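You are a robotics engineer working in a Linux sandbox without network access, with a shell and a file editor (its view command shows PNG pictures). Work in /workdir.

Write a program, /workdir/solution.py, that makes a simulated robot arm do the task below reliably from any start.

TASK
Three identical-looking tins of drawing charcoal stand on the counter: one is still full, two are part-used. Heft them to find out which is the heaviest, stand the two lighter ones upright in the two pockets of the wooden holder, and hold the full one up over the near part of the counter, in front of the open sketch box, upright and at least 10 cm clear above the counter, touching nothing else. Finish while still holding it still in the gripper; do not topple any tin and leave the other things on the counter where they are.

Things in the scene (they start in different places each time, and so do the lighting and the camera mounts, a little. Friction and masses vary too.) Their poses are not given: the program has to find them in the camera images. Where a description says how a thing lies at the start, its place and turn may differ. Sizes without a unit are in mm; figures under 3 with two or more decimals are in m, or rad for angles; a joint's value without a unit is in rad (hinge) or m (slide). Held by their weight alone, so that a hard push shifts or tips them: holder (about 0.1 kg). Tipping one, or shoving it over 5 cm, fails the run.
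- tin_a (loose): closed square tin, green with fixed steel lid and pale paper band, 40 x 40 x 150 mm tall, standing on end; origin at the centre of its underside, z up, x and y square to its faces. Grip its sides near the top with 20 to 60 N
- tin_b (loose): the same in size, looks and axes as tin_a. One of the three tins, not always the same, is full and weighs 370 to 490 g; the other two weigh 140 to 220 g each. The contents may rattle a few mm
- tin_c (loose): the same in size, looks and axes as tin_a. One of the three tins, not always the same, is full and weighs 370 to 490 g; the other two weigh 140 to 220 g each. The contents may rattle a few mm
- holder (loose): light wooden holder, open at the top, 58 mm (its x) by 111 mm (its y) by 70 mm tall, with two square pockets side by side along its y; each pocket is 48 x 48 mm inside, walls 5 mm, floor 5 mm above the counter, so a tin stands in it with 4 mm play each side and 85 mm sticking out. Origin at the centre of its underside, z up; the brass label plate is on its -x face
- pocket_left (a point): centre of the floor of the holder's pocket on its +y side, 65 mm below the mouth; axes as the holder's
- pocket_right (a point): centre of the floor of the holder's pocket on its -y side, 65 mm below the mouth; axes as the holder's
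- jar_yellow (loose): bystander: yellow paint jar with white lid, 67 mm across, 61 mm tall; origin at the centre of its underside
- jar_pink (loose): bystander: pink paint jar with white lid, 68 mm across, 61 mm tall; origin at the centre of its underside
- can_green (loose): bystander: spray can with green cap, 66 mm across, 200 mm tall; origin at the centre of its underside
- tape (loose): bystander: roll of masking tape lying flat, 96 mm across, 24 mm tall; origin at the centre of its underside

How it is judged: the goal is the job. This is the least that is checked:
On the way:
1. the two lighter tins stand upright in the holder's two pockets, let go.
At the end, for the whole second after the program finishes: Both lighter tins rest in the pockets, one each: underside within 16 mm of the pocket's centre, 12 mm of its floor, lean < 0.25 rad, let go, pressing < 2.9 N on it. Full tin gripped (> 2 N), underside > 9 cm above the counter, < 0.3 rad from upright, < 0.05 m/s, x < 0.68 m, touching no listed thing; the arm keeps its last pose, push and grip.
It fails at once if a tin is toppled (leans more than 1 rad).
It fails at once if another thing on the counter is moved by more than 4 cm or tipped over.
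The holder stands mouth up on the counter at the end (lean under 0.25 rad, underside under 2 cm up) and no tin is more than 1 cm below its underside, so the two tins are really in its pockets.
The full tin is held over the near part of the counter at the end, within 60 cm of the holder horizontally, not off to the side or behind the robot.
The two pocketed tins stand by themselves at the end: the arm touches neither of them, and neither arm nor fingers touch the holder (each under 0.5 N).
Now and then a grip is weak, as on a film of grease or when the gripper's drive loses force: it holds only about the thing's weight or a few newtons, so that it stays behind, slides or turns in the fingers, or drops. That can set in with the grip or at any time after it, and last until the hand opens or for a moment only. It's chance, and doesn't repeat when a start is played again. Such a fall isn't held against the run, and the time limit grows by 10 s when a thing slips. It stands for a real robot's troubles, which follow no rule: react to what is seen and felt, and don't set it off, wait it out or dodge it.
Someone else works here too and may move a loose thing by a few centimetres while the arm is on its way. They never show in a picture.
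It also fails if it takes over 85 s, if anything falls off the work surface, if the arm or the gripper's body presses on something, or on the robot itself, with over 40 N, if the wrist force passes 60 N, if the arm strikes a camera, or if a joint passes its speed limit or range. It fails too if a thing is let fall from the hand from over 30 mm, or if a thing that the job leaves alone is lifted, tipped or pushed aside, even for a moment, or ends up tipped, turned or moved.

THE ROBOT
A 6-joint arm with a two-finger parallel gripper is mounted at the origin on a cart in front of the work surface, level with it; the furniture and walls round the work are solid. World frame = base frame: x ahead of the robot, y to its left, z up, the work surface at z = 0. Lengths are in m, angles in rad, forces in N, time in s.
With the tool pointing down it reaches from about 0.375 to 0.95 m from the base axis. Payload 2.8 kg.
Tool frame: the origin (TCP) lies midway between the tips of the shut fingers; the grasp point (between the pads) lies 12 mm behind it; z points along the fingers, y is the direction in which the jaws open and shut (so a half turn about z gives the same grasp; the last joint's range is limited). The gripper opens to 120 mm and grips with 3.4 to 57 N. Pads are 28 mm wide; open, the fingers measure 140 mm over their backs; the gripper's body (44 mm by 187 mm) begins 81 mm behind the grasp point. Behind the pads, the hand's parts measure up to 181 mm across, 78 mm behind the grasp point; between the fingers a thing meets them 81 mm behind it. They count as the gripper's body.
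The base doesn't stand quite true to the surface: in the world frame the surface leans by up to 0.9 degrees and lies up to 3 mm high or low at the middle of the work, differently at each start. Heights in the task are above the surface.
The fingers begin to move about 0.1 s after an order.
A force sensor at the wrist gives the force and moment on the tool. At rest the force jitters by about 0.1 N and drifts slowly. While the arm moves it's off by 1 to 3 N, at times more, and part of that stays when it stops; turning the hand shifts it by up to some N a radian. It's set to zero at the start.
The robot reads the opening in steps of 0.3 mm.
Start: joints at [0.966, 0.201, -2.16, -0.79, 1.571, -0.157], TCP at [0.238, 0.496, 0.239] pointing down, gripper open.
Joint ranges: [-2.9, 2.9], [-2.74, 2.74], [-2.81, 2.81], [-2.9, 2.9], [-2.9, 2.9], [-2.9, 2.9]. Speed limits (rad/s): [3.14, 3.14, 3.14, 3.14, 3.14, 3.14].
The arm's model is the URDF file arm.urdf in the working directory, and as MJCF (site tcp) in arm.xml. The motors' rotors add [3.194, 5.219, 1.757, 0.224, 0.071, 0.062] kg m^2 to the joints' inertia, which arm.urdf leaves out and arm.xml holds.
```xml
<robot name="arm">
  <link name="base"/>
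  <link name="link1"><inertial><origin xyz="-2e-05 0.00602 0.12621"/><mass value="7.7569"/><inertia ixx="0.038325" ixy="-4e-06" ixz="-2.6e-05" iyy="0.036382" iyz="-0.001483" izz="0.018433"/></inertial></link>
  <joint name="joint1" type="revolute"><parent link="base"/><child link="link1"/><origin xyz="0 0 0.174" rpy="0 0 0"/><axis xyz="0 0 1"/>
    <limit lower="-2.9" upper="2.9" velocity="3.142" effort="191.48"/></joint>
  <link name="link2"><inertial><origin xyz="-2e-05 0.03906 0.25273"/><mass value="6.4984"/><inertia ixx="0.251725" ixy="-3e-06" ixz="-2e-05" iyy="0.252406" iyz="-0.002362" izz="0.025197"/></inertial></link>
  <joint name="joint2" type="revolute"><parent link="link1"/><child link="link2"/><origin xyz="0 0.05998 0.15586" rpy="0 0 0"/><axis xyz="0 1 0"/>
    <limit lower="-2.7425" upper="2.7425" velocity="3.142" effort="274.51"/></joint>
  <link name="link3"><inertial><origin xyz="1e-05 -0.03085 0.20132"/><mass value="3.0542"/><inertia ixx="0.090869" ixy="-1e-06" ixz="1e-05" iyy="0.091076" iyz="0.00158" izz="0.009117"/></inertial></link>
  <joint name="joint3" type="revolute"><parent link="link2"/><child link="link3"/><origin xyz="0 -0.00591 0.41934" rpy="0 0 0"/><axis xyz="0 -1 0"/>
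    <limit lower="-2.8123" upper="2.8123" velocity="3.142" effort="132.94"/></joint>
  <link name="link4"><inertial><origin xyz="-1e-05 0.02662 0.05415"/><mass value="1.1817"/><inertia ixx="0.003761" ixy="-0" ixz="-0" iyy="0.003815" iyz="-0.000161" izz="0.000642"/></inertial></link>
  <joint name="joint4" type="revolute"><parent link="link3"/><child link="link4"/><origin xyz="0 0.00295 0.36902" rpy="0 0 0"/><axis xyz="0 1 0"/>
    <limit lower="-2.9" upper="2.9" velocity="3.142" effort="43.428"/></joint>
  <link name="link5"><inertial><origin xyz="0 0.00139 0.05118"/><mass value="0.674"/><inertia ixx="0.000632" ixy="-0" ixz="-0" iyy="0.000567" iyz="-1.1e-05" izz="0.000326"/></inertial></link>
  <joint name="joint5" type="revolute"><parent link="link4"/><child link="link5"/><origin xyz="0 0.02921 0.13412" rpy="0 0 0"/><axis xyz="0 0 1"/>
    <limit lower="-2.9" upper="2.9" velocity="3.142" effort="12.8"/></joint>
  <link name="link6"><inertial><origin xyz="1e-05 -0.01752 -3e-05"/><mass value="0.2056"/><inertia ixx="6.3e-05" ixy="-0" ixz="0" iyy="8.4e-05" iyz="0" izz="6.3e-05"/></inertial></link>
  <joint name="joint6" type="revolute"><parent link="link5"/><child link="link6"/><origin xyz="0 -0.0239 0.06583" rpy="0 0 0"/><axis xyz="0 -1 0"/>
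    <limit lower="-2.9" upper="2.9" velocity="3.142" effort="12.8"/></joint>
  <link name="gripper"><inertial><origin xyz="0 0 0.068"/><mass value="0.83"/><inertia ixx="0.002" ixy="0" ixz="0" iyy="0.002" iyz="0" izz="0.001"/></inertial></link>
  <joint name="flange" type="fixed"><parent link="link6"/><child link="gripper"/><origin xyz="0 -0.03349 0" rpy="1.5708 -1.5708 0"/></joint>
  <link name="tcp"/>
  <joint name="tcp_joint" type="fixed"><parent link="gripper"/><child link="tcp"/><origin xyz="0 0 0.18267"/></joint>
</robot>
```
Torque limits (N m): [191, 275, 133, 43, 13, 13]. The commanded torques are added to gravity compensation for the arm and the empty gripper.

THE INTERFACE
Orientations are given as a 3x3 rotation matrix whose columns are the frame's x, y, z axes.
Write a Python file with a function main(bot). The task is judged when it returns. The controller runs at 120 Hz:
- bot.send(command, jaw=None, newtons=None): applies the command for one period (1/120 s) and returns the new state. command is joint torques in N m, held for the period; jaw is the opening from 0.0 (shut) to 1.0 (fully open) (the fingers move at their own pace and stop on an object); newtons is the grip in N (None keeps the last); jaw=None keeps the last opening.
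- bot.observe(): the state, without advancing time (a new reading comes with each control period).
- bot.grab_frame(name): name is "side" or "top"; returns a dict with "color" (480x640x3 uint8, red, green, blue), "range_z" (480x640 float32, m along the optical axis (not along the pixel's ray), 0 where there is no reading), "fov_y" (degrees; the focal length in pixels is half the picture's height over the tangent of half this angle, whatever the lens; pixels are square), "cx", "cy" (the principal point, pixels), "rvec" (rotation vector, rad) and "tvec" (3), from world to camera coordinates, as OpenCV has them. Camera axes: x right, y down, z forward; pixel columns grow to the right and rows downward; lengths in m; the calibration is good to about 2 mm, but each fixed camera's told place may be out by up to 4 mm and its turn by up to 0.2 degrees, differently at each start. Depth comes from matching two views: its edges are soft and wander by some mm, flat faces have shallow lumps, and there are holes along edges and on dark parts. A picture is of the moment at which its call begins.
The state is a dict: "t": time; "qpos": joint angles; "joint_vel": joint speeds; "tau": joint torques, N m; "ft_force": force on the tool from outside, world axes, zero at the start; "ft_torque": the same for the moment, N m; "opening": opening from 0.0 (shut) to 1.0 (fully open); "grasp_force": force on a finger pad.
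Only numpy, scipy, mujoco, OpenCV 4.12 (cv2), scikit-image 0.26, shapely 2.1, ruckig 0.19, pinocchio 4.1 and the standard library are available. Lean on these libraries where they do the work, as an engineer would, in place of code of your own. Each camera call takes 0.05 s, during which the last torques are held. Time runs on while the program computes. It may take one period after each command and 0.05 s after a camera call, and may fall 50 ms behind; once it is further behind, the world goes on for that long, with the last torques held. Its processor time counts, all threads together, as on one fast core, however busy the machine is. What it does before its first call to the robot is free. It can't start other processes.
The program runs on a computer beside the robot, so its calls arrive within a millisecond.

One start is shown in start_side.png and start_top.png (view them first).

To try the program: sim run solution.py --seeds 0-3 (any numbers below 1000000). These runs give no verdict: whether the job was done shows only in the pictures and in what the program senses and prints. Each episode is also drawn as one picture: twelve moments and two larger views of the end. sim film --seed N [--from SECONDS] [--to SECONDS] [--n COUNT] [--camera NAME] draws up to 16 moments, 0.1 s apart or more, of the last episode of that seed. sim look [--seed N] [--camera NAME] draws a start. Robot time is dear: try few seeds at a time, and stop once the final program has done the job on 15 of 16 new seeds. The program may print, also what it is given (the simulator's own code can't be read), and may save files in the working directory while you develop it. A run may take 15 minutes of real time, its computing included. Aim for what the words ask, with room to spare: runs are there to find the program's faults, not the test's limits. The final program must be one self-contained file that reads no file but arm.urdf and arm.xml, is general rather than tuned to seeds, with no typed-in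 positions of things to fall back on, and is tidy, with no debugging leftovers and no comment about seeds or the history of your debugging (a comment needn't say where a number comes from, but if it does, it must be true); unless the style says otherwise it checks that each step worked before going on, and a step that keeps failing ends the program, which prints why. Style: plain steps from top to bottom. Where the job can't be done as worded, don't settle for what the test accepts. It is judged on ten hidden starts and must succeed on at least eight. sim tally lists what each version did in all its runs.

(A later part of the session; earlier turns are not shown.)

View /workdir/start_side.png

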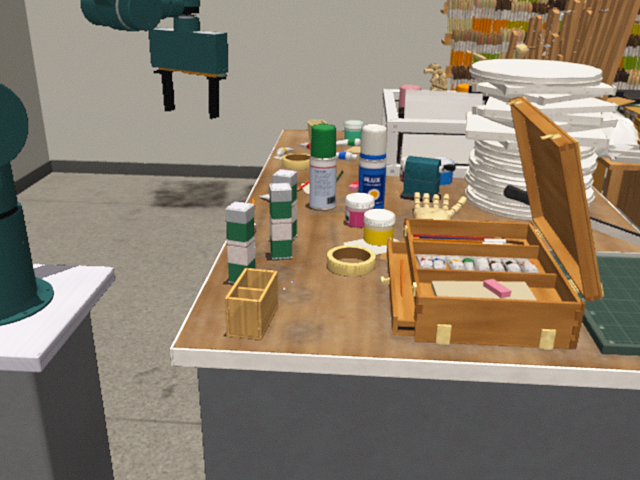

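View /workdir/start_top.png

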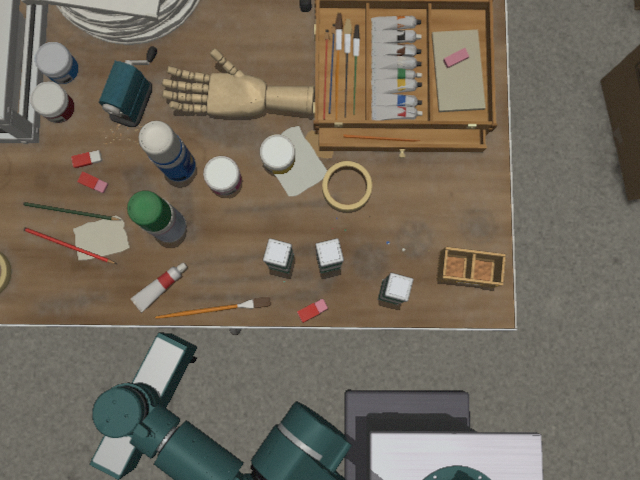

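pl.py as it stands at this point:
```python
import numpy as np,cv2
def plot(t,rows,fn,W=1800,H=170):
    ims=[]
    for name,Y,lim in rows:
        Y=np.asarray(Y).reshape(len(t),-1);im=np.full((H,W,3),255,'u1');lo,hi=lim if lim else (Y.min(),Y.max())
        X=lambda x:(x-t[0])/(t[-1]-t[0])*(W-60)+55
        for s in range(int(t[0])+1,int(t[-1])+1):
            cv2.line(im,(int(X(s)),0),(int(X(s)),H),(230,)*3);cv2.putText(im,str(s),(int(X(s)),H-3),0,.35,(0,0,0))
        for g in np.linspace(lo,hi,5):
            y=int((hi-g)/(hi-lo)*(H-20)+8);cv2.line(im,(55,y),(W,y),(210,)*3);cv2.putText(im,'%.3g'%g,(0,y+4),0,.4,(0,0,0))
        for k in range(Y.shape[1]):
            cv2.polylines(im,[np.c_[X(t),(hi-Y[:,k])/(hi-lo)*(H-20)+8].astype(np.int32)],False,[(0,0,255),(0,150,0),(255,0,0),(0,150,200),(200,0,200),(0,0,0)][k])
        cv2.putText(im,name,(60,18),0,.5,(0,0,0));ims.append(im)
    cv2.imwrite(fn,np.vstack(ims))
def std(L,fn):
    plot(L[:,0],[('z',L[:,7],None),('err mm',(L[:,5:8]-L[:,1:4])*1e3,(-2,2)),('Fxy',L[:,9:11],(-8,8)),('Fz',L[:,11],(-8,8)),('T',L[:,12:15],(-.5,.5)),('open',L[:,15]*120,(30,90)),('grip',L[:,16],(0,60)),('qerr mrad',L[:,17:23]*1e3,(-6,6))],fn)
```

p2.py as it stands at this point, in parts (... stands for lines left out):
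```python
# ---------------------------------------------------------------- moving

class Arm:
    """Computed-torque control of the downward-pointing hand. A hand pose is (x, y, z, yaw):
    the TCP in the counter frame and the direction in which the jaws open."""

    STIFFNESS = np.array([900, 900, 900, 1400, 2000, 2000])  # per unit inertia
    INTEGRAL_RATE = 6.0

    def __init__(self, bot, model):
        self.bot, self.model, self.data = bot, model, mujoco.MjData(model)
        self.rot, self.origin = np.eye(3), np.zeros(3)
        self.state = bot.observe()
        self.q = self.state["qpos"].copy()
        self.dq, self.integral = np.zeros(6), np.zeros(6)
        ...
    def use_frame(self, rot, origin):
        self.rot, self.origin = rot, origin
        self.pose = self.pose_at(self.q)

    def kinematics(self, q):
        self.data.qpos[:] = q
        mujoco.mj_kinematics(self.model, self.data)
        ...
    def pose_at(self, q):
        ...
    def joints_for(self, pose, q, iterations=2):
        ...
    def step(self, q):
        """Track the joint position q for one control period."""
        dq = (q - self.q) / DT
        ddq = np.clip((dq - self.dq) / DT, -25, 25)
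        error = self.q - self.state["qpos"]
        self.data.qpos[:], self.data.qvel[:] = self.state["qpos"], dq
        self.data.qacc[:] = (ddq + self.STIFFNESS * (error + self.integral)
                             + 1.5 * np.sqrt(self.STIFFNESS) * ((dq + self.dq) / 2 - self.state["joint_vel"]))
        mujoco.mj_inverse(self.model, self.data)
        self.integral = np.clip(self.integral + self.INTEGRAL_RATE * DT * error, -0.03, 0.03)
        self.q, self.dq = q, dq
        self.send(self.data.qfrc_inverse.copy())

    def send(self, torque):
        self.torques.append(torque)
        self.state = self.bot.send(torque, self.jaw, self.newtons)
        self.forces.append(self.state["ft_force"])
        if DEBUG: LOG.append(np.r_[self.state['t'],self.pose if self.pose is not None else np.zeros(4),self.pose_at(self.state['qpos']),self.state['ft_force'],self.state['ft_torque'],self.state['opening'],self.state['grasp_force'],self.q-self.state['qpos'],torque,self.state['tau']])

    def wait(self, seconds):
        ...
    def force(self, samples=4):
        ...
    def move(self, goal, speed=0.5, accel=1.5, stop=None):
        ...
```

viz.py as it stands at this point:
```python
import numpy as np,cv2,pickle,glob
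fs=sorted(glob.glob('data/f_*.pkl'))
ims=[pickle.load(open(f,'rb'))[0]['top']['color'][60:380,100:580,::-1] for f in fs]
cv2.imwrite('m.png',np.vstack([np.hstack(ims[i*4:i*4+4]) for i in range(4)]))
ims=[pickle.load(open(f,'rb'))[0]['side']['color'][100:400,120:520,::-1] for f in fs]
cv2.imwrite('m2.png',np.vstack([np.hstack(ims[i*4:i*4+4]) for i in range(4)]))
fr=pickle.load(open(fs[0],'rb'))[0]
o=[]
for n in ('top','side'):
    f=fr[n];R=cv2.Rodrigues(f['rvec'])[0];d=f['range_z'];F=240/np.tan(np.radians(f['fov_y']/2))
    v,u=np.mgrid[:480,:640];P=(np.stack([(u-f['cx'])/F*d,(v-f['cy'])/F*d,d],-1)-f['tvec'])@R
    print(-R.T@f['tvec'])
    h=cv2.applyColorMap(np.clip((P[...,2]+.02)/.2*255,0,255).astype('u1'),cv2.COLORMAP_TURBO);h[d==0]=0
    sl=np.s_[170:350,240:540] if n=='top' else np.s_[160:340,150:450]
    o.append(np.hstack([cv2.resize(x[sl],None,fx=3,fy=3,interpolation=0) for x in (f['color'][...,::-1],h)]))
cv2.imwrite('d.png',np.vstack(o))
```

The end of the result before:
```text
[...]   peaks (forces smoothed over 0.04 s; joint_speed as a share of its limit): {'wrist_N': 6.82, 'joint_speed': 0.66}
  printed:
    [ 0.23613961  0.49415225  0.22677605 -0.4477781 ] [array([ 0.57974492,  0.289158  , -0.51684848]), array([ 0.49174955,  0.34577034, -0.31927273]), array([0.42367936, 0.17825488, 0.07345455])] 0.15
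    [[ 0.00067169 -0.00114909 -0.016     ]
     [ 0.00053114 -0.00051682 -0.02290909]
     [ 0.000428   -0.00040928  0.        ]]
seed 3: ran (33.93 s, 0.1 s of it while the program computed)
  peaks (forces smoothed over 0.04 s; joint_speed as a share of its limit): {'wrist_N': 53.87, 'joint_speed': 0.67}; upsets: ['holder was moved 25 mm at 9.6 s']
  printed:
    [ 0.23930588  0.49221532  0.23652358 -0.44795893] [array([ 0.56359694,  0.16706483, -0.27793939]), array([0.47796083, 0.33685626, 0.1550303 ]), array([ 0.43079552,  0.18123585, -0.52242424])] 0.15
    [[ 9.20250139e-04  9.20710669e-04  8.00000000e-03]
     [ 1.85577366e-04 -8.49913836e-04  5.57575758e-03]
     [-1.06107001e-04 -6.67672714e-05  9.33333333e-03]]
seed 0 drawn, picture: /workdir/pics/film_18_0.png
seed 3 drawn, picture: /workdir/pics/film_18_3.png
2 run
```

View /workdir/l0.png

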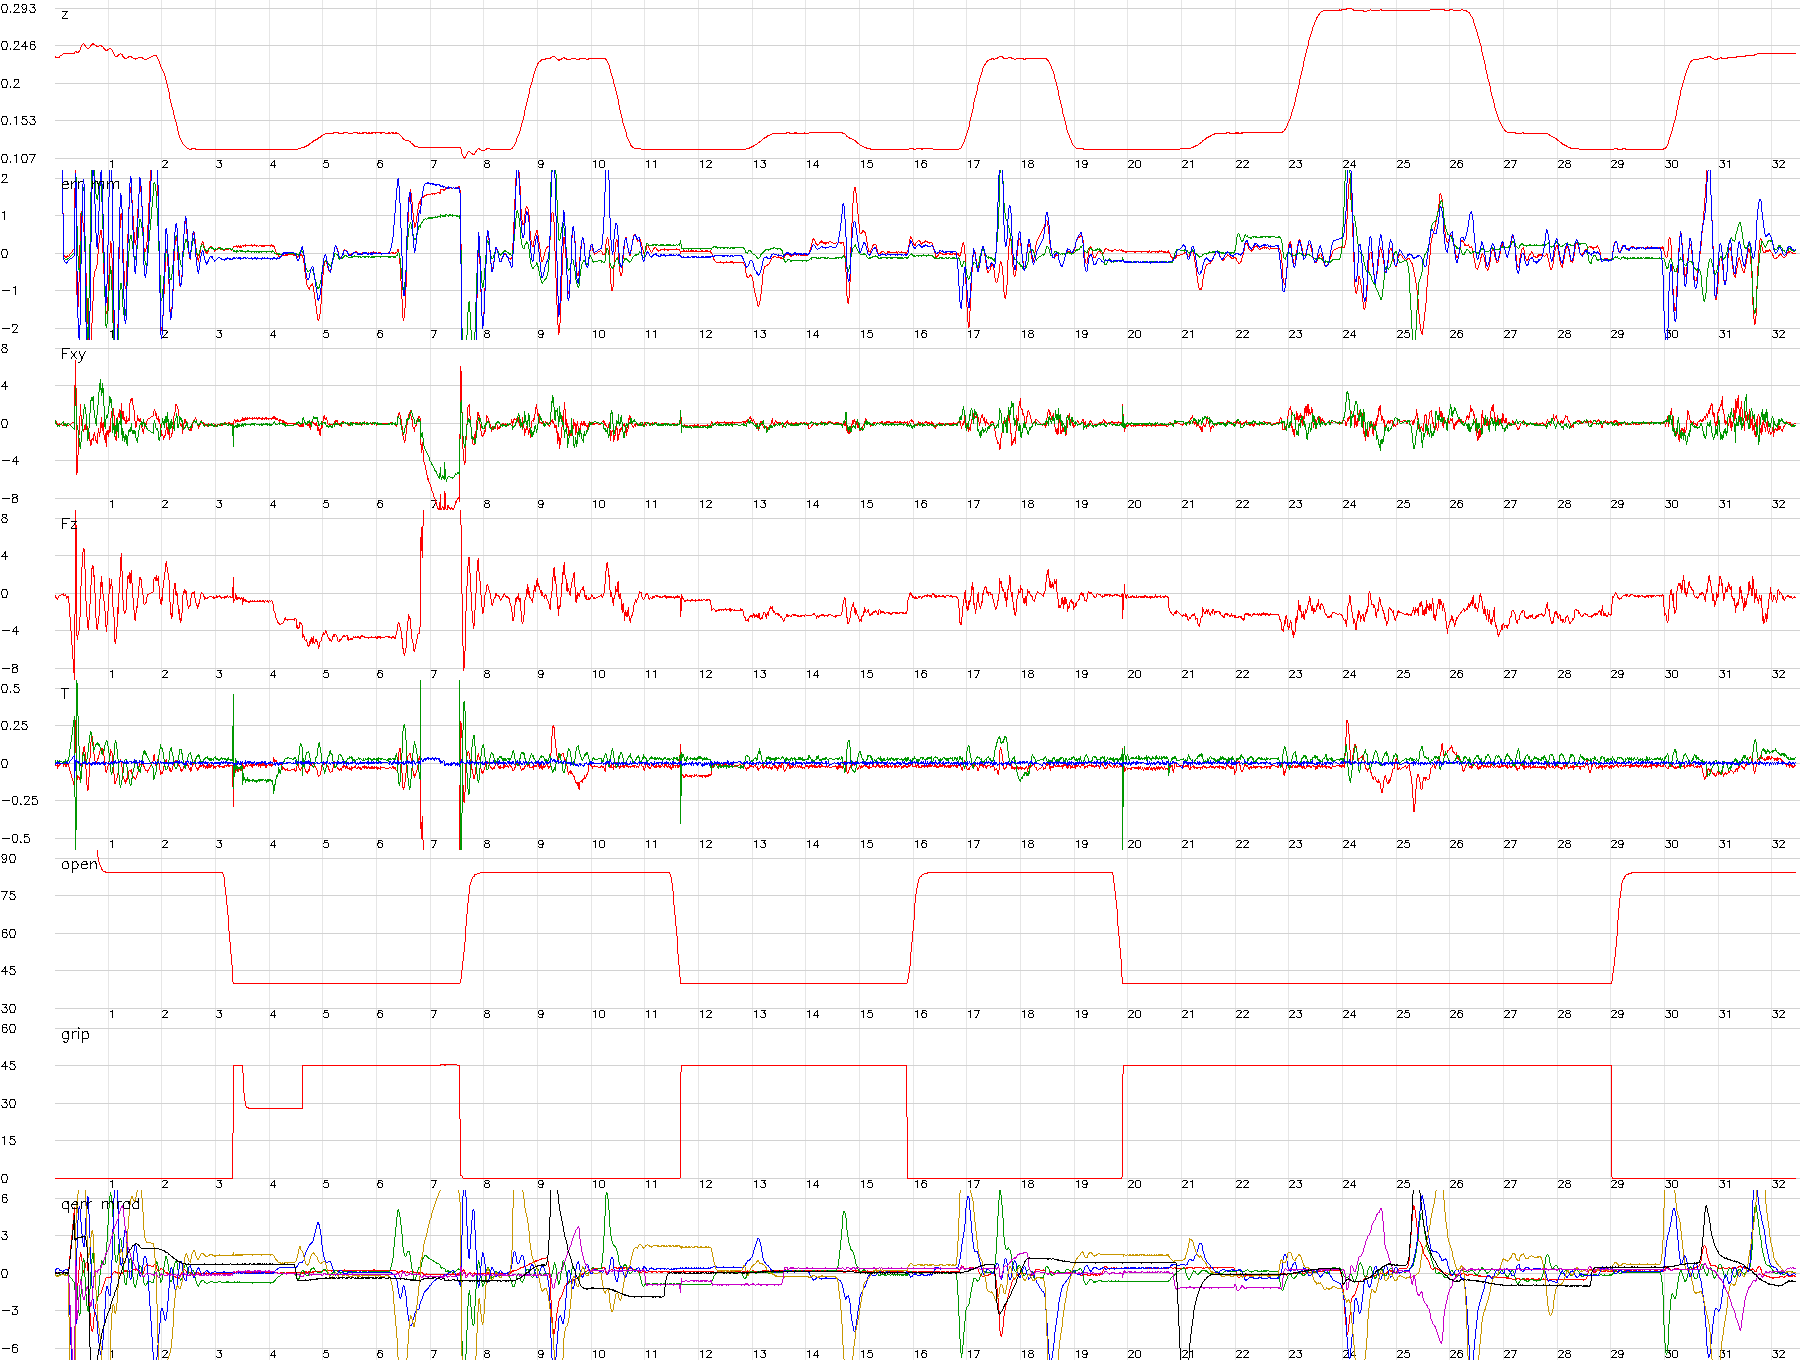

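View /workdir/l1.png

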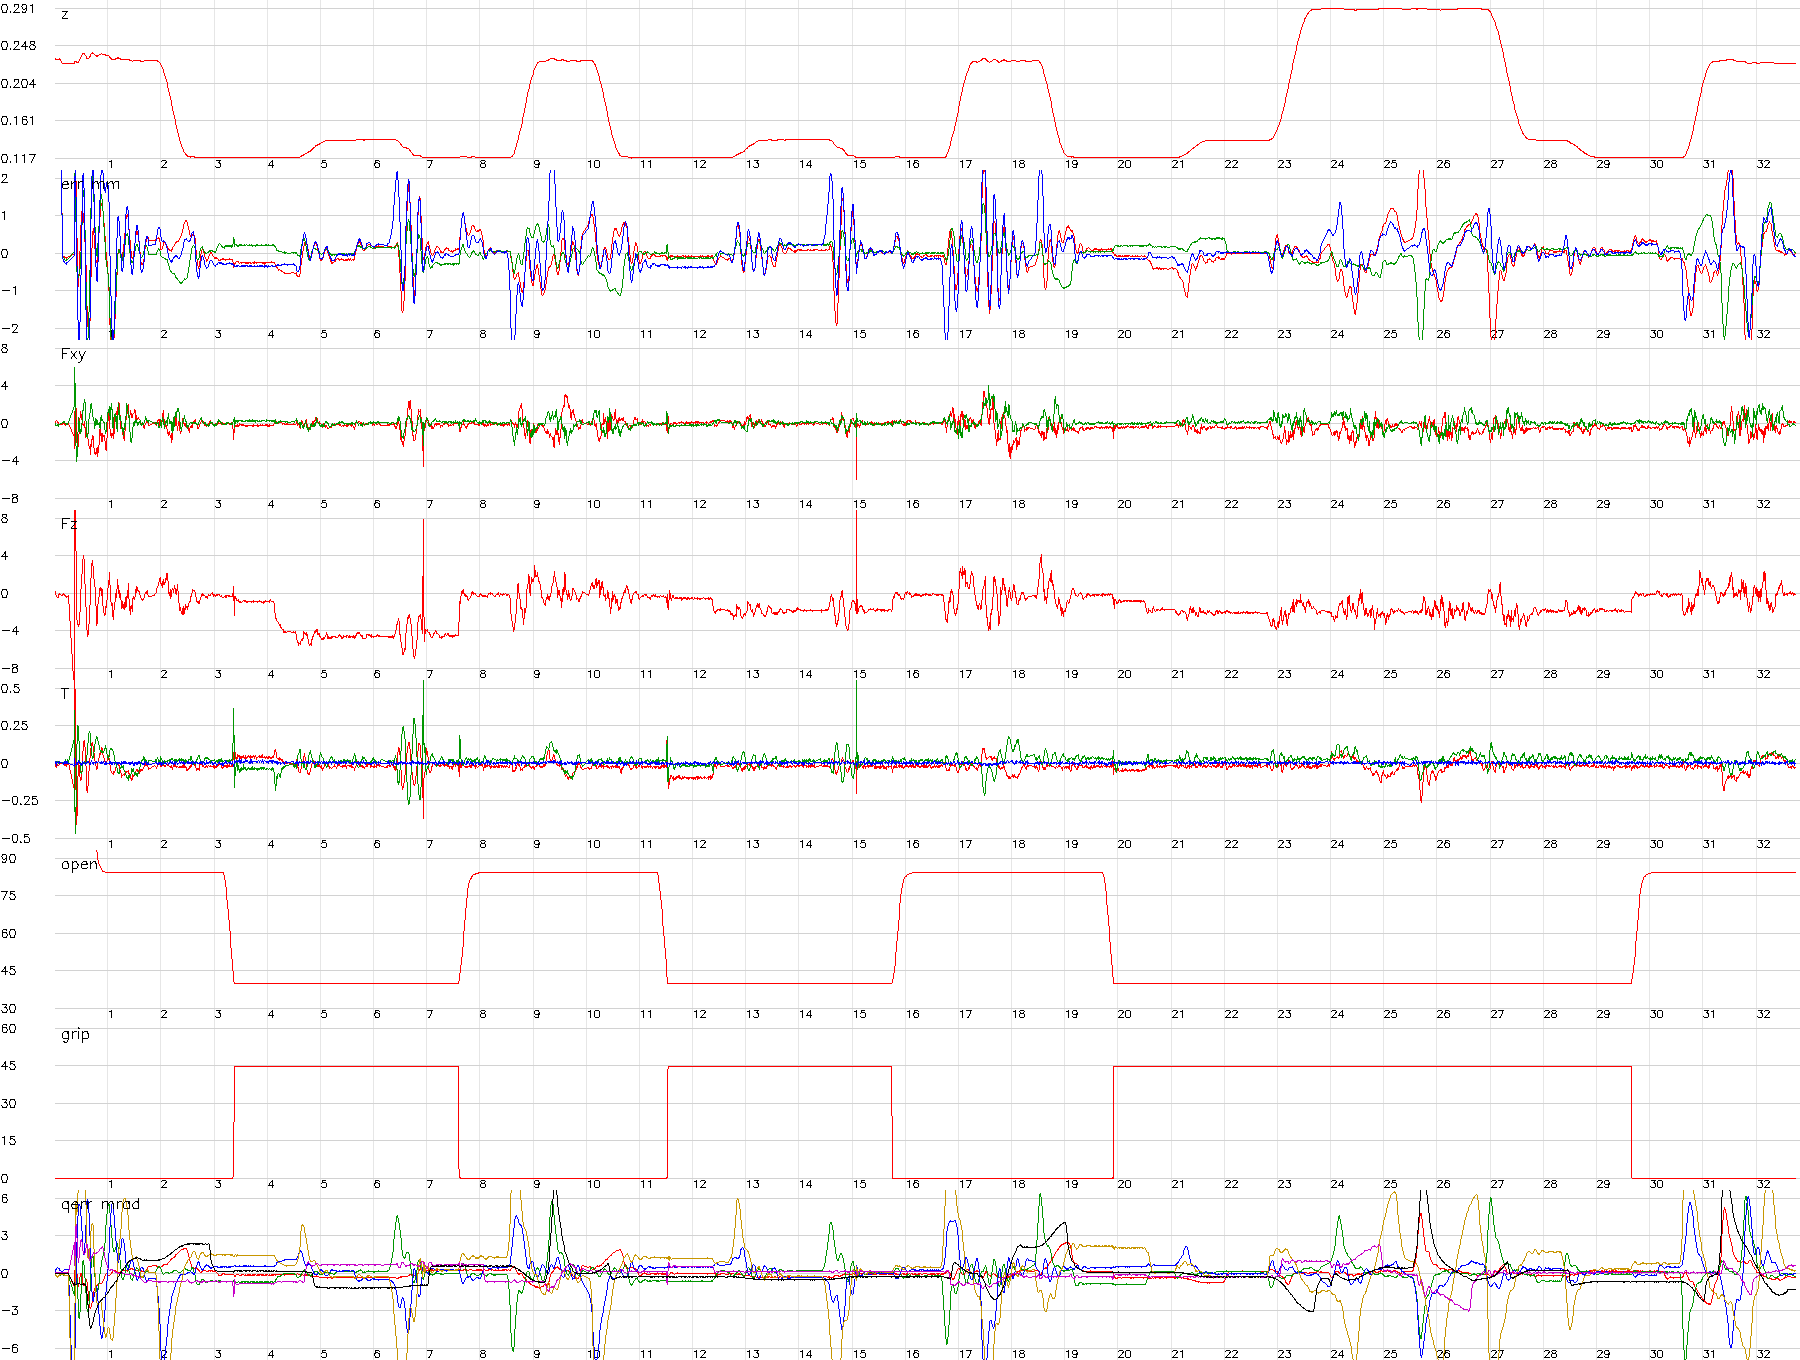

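```bash
cd /workdir; cat > id.py <<'E'
DEBUG=0
exec(open('p0.py').read()+open('p1.py').read()+open('p2.py').read())
import pickle,glob,pl
from scipy.signal import savgol_filter as sg
class B:
    def observe(s):return {'qpos':np.array([0.966, 0.201, -2.16, -0.79, 1.571, -0.157])}
m=mujoco.MjModel.from_xml_path('arm.xml');m.opt.gravity[:]=0
for f in sorted(glob.glob('data/e_*')):
    L,frames,R,o=pickle.load(open(f,'rb'));a=Arm(B(),m);a.use_frame(R,o);L=L[L[:,0]>.6];q=a.q;Q=[]
    for l in L:q=a.joints_for(l[1:5],q,3);Q.append(q-l[17:23])
    Q=np.array(Q);V=sg(Q,7,3,1,DT,axis=0);A=sg(Q,7,3,2,DT,axis=0);d=a.data;ID=[]
    for q,v,acc in zip(Q,V,A):
        d.qpos[:]=q;d.qvel[:]=v;d.qacc[:]=acc;mujoco.mj_inverse(m,d);ID.append(d.qfrc_inverse.copy())
    ID=np.array(ID);U=sg(L[:,23:29],7,3,axis=0)
    ok=ndimage.minimum_filter1d((np.diff(L[:,0],prepend=0)<.01)&(np.abs(L[:,11])<6),25)>0
    for j in range(6):
        s=ok&(abs(V[:,j])>.03);out=[]
        for k in range(-1,5):
            X=np.c_[ID[:,j],np.sign(V[:,j]),V[:,j],np.ones(len(V))][s];y=np.roll(U[:,j],k)[s]
            c=np.linalg.lstsq(X,y,rcond=None)[0];out.append(((X@c-y).std().round(3),k,c.round(2)))
        print(j,[x[0] for x in out],min(out,key=lambda x:x[0]))
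ims=[np.hstack([fr[2]['color'][60:380,130:450],fr[3]['color'][100:420,220:540]])[...,::-1] for fr in frames[1:13]]
cv2.imwrite('m.png',np.vstack([np.hstack(ims[i:i+3]) for i in range(0,12,3)]))
E
python3 id.py
```

View /workdir/m.png

```text
0 [np.float64(0.572), np.float64(0.503), np.float64(0.66), np.float64(0.961), np.float64(1.338), np.float64(1.768)] (np.float64(0.503), 0, array([ 0.96,  9.91,  5.58, -0.04]))
1 [np.float64(3.865), np.float64(3.468), np.float64(3.316), np.float64(3.497), np.float64(3.978), np.float64(4.661)] (np.float64(3.316), 1, array([ 0.92, 16.17, 13.83, -0.85]))
2 [np.float64(2.068), np.float64(1.894), np.float64(1.844), np.float64(1.937), np.float64(2.145), np.float64(2.416)] (np.float64(1.844), 1, array([0.84, 7.54, 5.27, 0.38]))
3 [np.float64(0.796), np.float64(0.745), np.float64(0.716), np.float64(0.719), np.float64(0.752), np.float64(0.801)] (np.float64(0.716), 1, array([ 0.93,  2.74,  1.34, -0.25]))
4 [np.float64(0.448), np.float64(0.438), np.float64(0.436), np.float64(0.444), np.float64(0.457), np.float64(0.468)] (np.float64(0.436), 1, array([ 3.99,  0.71, -1.01, -0.08]))
5 [np.float64(0.009), np.float64(0.006), np.float64(0.016), np.float64(0.032), np.float64(0.052), np.float64(0.073)] (np.float64(0.006), 0, array([0.99, 0.78, 0.44, 0.  ]))
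0 [np.float64(0.466), np.float64(0.399), np.float64(0.505), np.float64(0.718), np.float64(0.986), np.float64(1.277)] (np.float64(0.399), 0, array([ 0.97,  9.94,  5.51, -0.06]))
1 [np.float64(2.603), np.float64(2.333), np.float64(2.39), np.float64(2.777), np.float64(3.408), np.float64(4.185)] (np.float64(2.333), 0, array([ 0.94, 16.99, 10.61, -0.63]))
2 [np.float64(1.365), np.float64(1.22), np.float64(1.207), np.float64(1.339), np.float64(1.586), np.float64(1.894)] (np.float64(1.207), 1, array([0.9 , 7.74, 4.47, 0.38]))
3 [np.float64(0.441), np.float64(0.436), np.float64(0.462), np.float64(0.517), np.float64(0.592), np.float64(0.672)] (np.float64(0.436), 0, array([ 0.98,  2.87,  1.11, -0.16]))
4 [np.float64(0.186), np.float64(0.18), np.float64(0.185), np.float64(0.197), np.float64(0.206), np.float64(0.215)] (np.float64(0.18), 0, array([ 1.260e+00,  2.070e+00, -3.179e+01, -1.000e-02]))
5 [np.float64(0.009), np.float64(0.007), np.float64(0.019), np.float64(0.036), np.float64(0.053), np.float64(0.071)] (np.float64(0.007), 0, array([0.98, 0.78, 0.44, 0.  ]))
```

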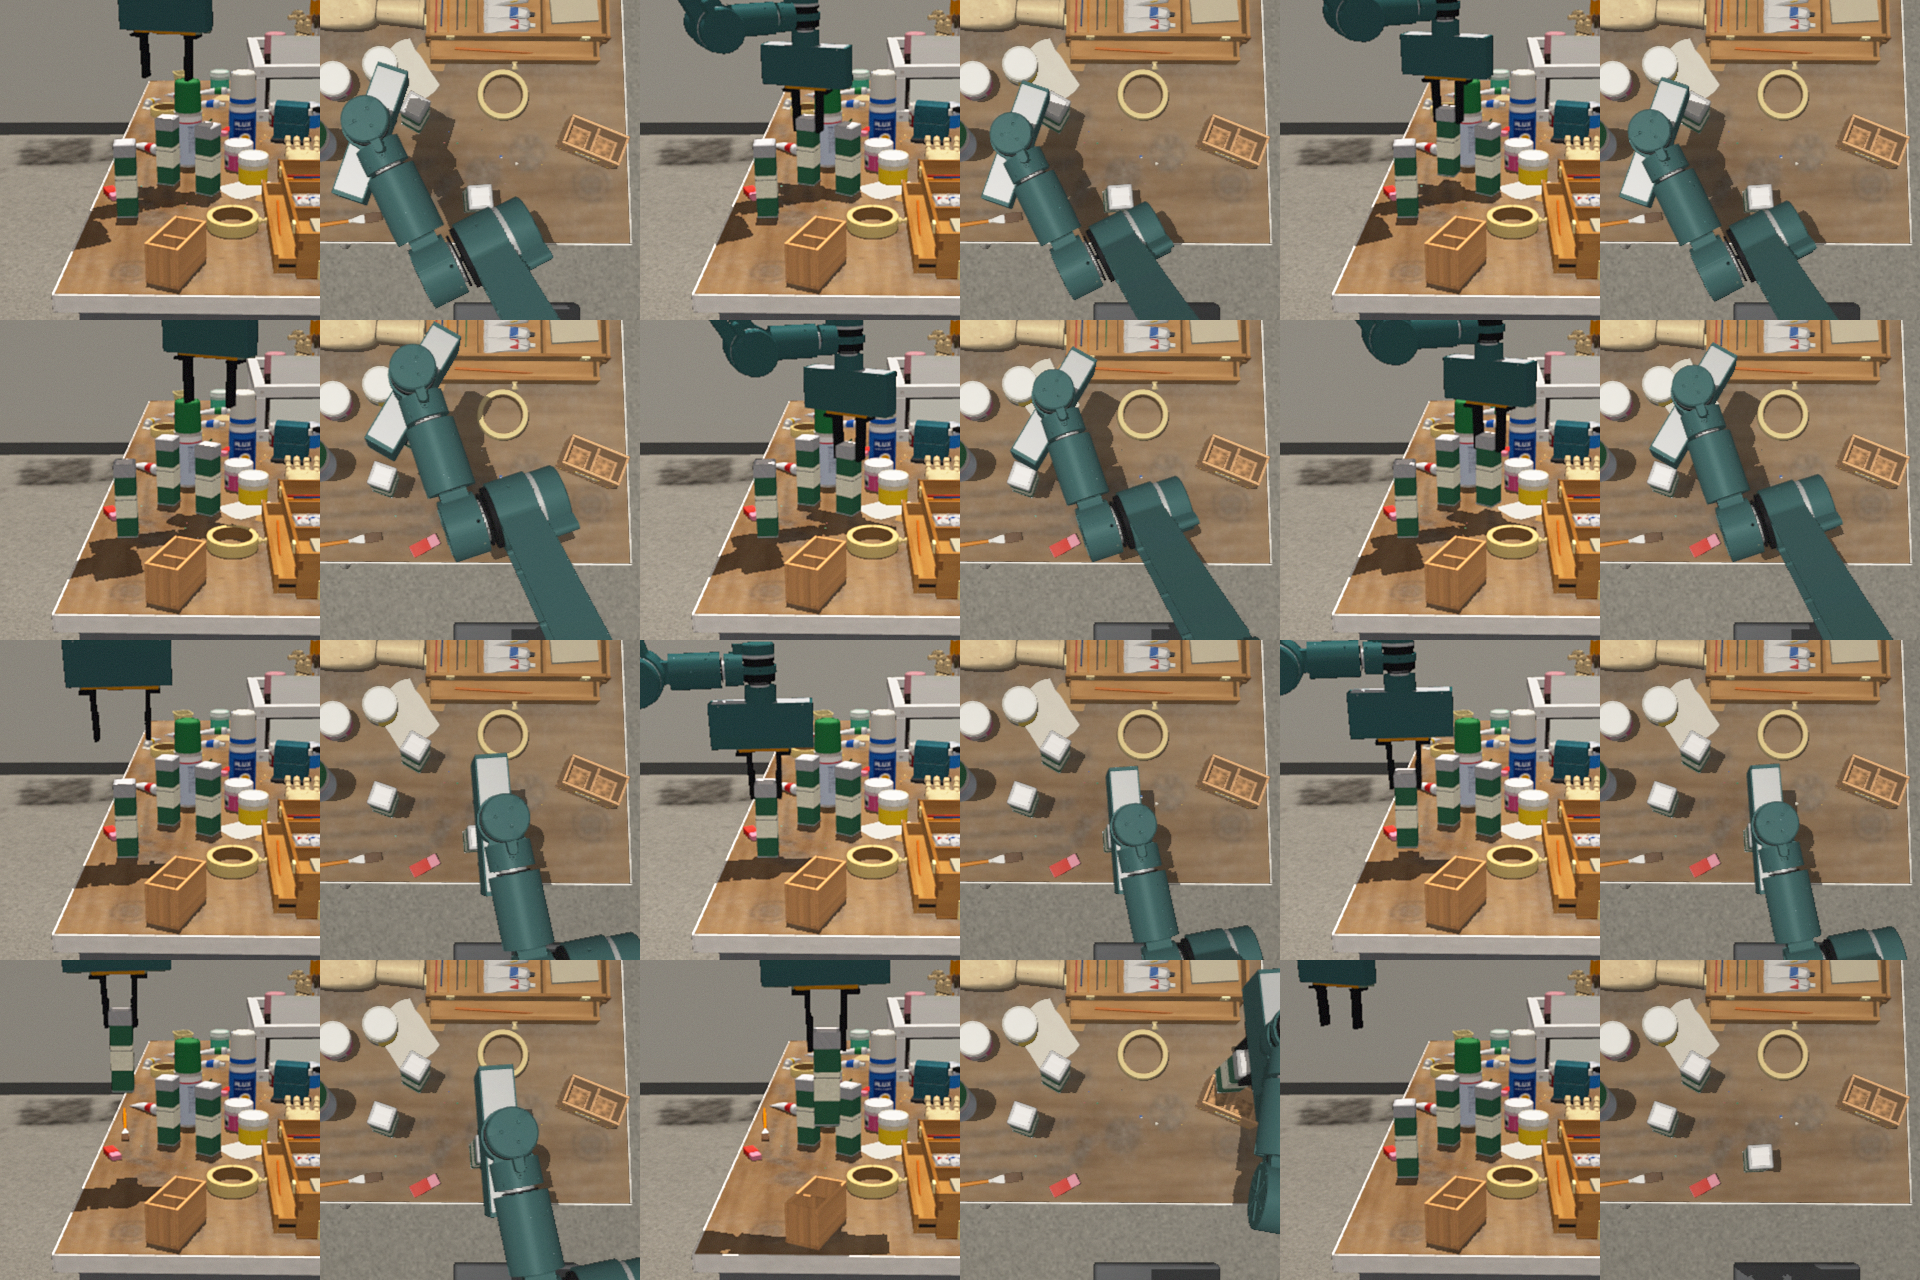

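```bash
cd /workdir; python3 - <<'E'
s=open('p2.py').read()
s=s.replace("    INTEGRAL_RATE = 6.0\n","""    DAMPING = 1.5 * np.sqrt(STIFFNESS)
    INTEGRAL_RATE = 6.0
    DRY_FRICTION = np.array([9.9, 16.5, 7.6, 2.8, 0.78, 0.78])
    VISCOUS_FRICTION = np.array([5.5, 10.0, 4.5, 1.2, 0.44, 0.44])
""")
s=s.replace("1.5 * np.sqrt(self.STIFFNESS) *","self.DAMPING *")
s=s.replace("self.send(self.data.qfrc_inverse.copy())","self.send(self.data.qfrc_inverse + 0.9 * self.DRY_FRICTION * np.tanh(dq / 0.004) + self.VISCOUS_FRICTION * dq)")
s=s.replace("self.state['tau']]","self.state['tau'],self.state['qpos'],self.state['joint_vel']]")
s=s.replace("""        self.pose = self.pose_at(self.q)
""","""        self.pose = self.pose_at(self.q)
        start, goal = self.q, self.joints_for(self.pose, self.q)
        for s in np.linspace(0, 1, 40):
            self.step(start + (goal - start) * s * s * (3 - 2 * s))
""")
open('p2.py','w').write(s)
E
cat > e2.py <<'E'
DEBUG=1;LOG=[]
def main(bot):
    model=mujoco.MjModel.from_xml_path('arm.xml');model.opt.gravity[:]=0
    arm=Arm(bot,model);arm.use_frame(np.eye(3),np.zeros(3))
    arm.move([.5,.1,.33,0])
    for K,D,I in (([900,900,900,1400,2000,2000],1.5,6),([900,900,900,1400,2000,2000],2.1,4),([500,500,500,1000,1500,1500],2,4),([900,900,900,900,900,900],2.6,4)):
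        arm.STIFFNESS=np.array(K);arm.DAMPING=D*np.sqrt(K);arm.INTEGRAL_RATE=I
        arm.move([.55,0,.33,.5]);arm.wait(.3);arm.move([.55,0,.26,.5],.3);arm.wait(.3);arm.move([.55,0,.25,.5],.02);arm.wait(.3);arm.move([.5,.1,.33,0]);arm.wait(.3)
    np.save('data/g.npy',np.array(LOG))
E
cat p0.py p1.py p2.py e2.py > exp.py; sim run exp.py --seeds 0
python3 -c "
import pl,numpy as np
L=np.load('data/g.npy');pl.std(L,'l0.png')
q=L[:,35:41];v=L[:,41:47];d=np.gradient(q,axis=0)*120
for k in range(-1,5):print(k,(np.roll(d,k,0)-v)[10:-10].std(0).round(4))
"
```

View /workdir/l0.png

```text
seed 0: ran (19.71 s)
  peaks (forces smoothed over 0.04 s; joint_speed as a share of its limit): {'wrist_N': 2.47, 'joint_speed': 0.59}
seed 0 drawn, picture: /workdir/pics/film_19_0.png
1 run
-1 [0.0091 0.0106 0.0094 0.0138 0.0045 0.0287]
0 [0.0045 0.0071 0.0075 0.0061 0.0045 0.0079]
1 [0.0094 0.0118 0.0104 0.0133 0.0045 0.0281]
2 [0.017  0.0194 0.0155 0.0246 0.0045 0.0547]
3 [0.0248 0.0275 0.0212 0.0362 0.0045 0.0815]
4 [0.0327 0.0358 0.0271 0.0479 0.0045 0.1083]
```

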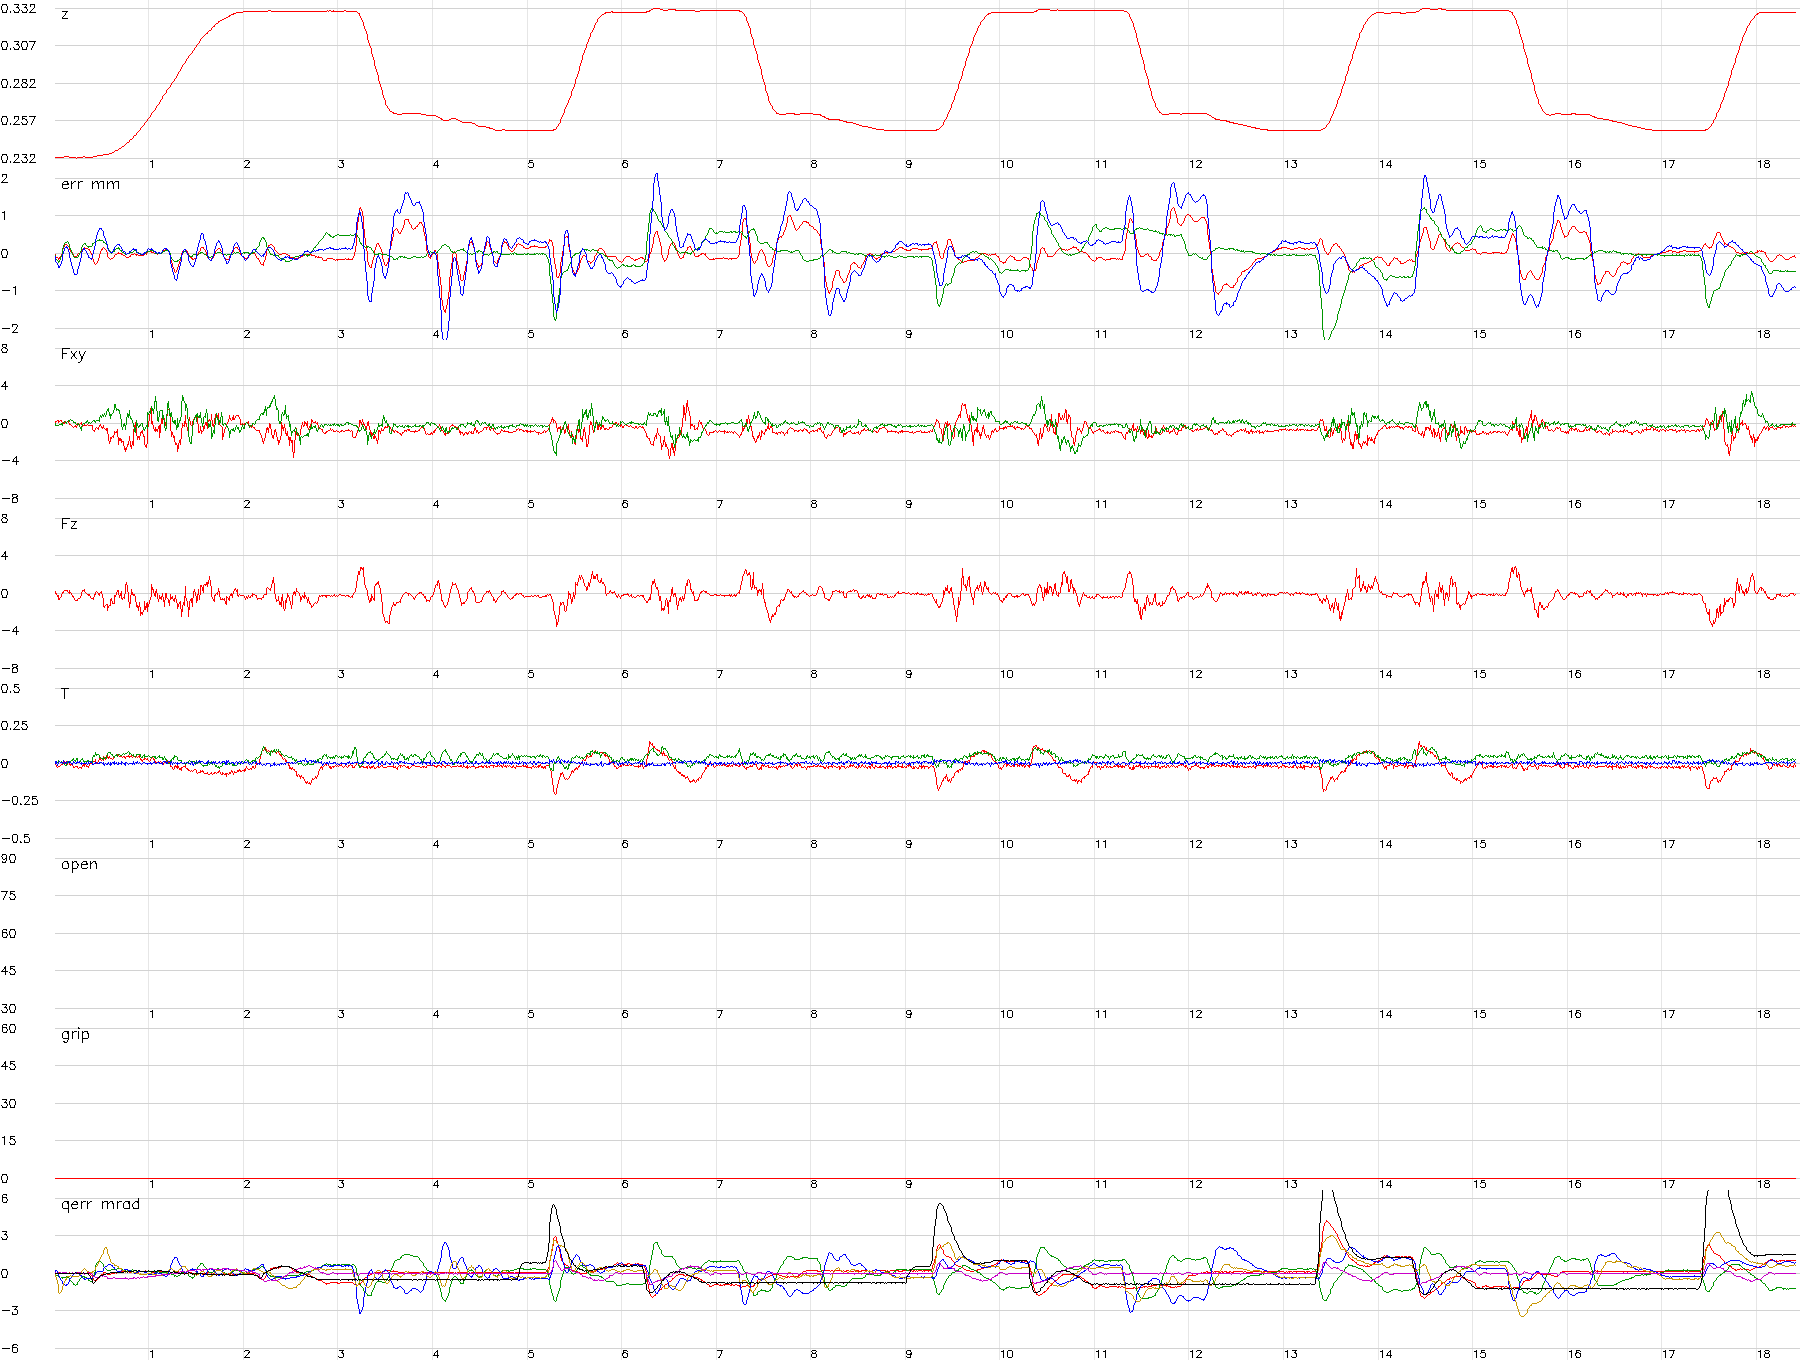

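```bash
cd /workdir; cat > t3.py <<'E'
DEBUG=0
exec(open('p0.py').read()+open('p1.py').read())
import pickle,glob,pl
fs=sorted(glob.glob('data/f_*.pkl'));ims=[];maps=[];prof=[]
for f in fs:
    fr=pickle.load(open(f,'rb'))[0]
    R,o=find_counter(View(fr['top']));v=View(fr['top'],R,o);P=v.cloud();s=View(fr['side'],R,o);eye=-s.rot.T@s.shift
    for t in find_tins(v,P):
        d=eye[:2]-t[:2];d/=np.linalg.norm(d);z=np.arange(.17,-.02,-.001)[:,None]+np.zeros(61)
        xy=t[:2]+.021*d+np.linspace(-.03,.03,61)[None,:,None]*np.array([-d[1],d[0]])+0*z[...,None]
        c=s.sample(s.color,xy,z);dd=s.sample(s.depth,xy,z,0)-s.project(xy,z)[1]
        g=c.astype(float);g=(g[...,1]-g[...,0])/(g[...,1]+g[...,0]+1)
        ims.append(np.vstack([c[...,::-1],cv2.applyColorMap(np.clip(dd/.06*255+128,0,255).astype('u1'),cv2.COLORMAP_JET)]));prof.append(np.median(g[:,22:39],1))
    P[...,2]=cv2.medianBlur(np.nan_to_num(P[...,2]).astype('f4'),5)
    m=np.zeros((300,330));i=((np.nan_to_num(P[...,:2])-[.25,-.25])/.003).astype(int).reshape(-1,2);k=(i>=0).all(1)&(i<m.shape).all(1)
    np.maximum.at(m,tuple(i[k].T),P[...,2].ravel()[k]+.02);maps.append(cv2.applyColorMap(np.clip(m[::-1,::-1]/.2*255,0,255).astype('u1'),cv2.COLORMAP_TURBO))
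cv2.imwrite('m.png',np.vstack([np.hstack(ims[:24]),np.hstack(ims[24:])]))
cv2.imwrite('m2.png',cv2.resize(np.vstack([np.hstack(maps[:3]),np.hstack(maps[3:6])]),None,fx=1.8,fy=1.8))
p=np.median(prof,0);print([(170-i,round(float(p[i]),2)) for i in range(0,190,2)])
E
python3 t3.py
```

View /workdir/m.png

View /workdir/m2.png

```text
[(170, -0.1), (168, -0.08), (166, -0.07), (164, -0.03), (162, -0.02), (160, -0.02), (158, -0.01), (156, -0.01), (154, -0.01), (152, -0.01), (150, -0.02), (148, -0.02), (146, -0.02), (144, -0.02), (142, -0.02), (140, -0.03), (138, -0.02), (136, -0.02), (134, -0.03), (132, -0.02), (130, -0.02), (128, -0.02), (126, -0.01), (124, 0.09), (122, 0.2), (120, 0.22), (118, 0.32), (116, 0.35), (114, 0.35), (112, 0.34), (110, 0.34), (108, 0.35), (106, 0.35), (104, 0.35), (102, 0.34), (100, 0.34), (98, 0.35), (96, 0.35), (94, 0.34), (92, 0.22), (90, 0.13), (88, 0.01), (86, -0.03), (84, -0.04), (82, -0.04), (80, -0.04), (78, -0.04), (76, -0.04), (74, -0.04), (72, -0.04), (70, -0.04), (68, -0.04), (66, -0.04), (64, -0.04), (62, -0.04), (60, -0.04), (58, -0.04), (56, -0.04), (54, -0.04), (52, -0.04), (50, -0.04), (48, -0.04), (46, -0.03), (44, -0.02), (42, 0.09), (40, 0.18), (38, 0.21), (36, 0.32), (34, 0.35), (32, 0.35), (30, 0.34), (28, 0.34), (26, 0.33), (24, 0.34), (22, 0.34), (20, 0.34), (18, 0.34), (16, 0.34), (14, 0.34), (12, 0.34), (10, 0.27), (8, 0.17), (6, 0.09), (4, 0.04), (2, -0.04), (0, -0.09), (-2, -0.12), (-4, -0.13), (-6, -0.13), (-8, -0.14), (-10, -0.14), (-12, -0.14), (-14, -0.14), (-16, -0.14), (-18, -0.14)]
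```

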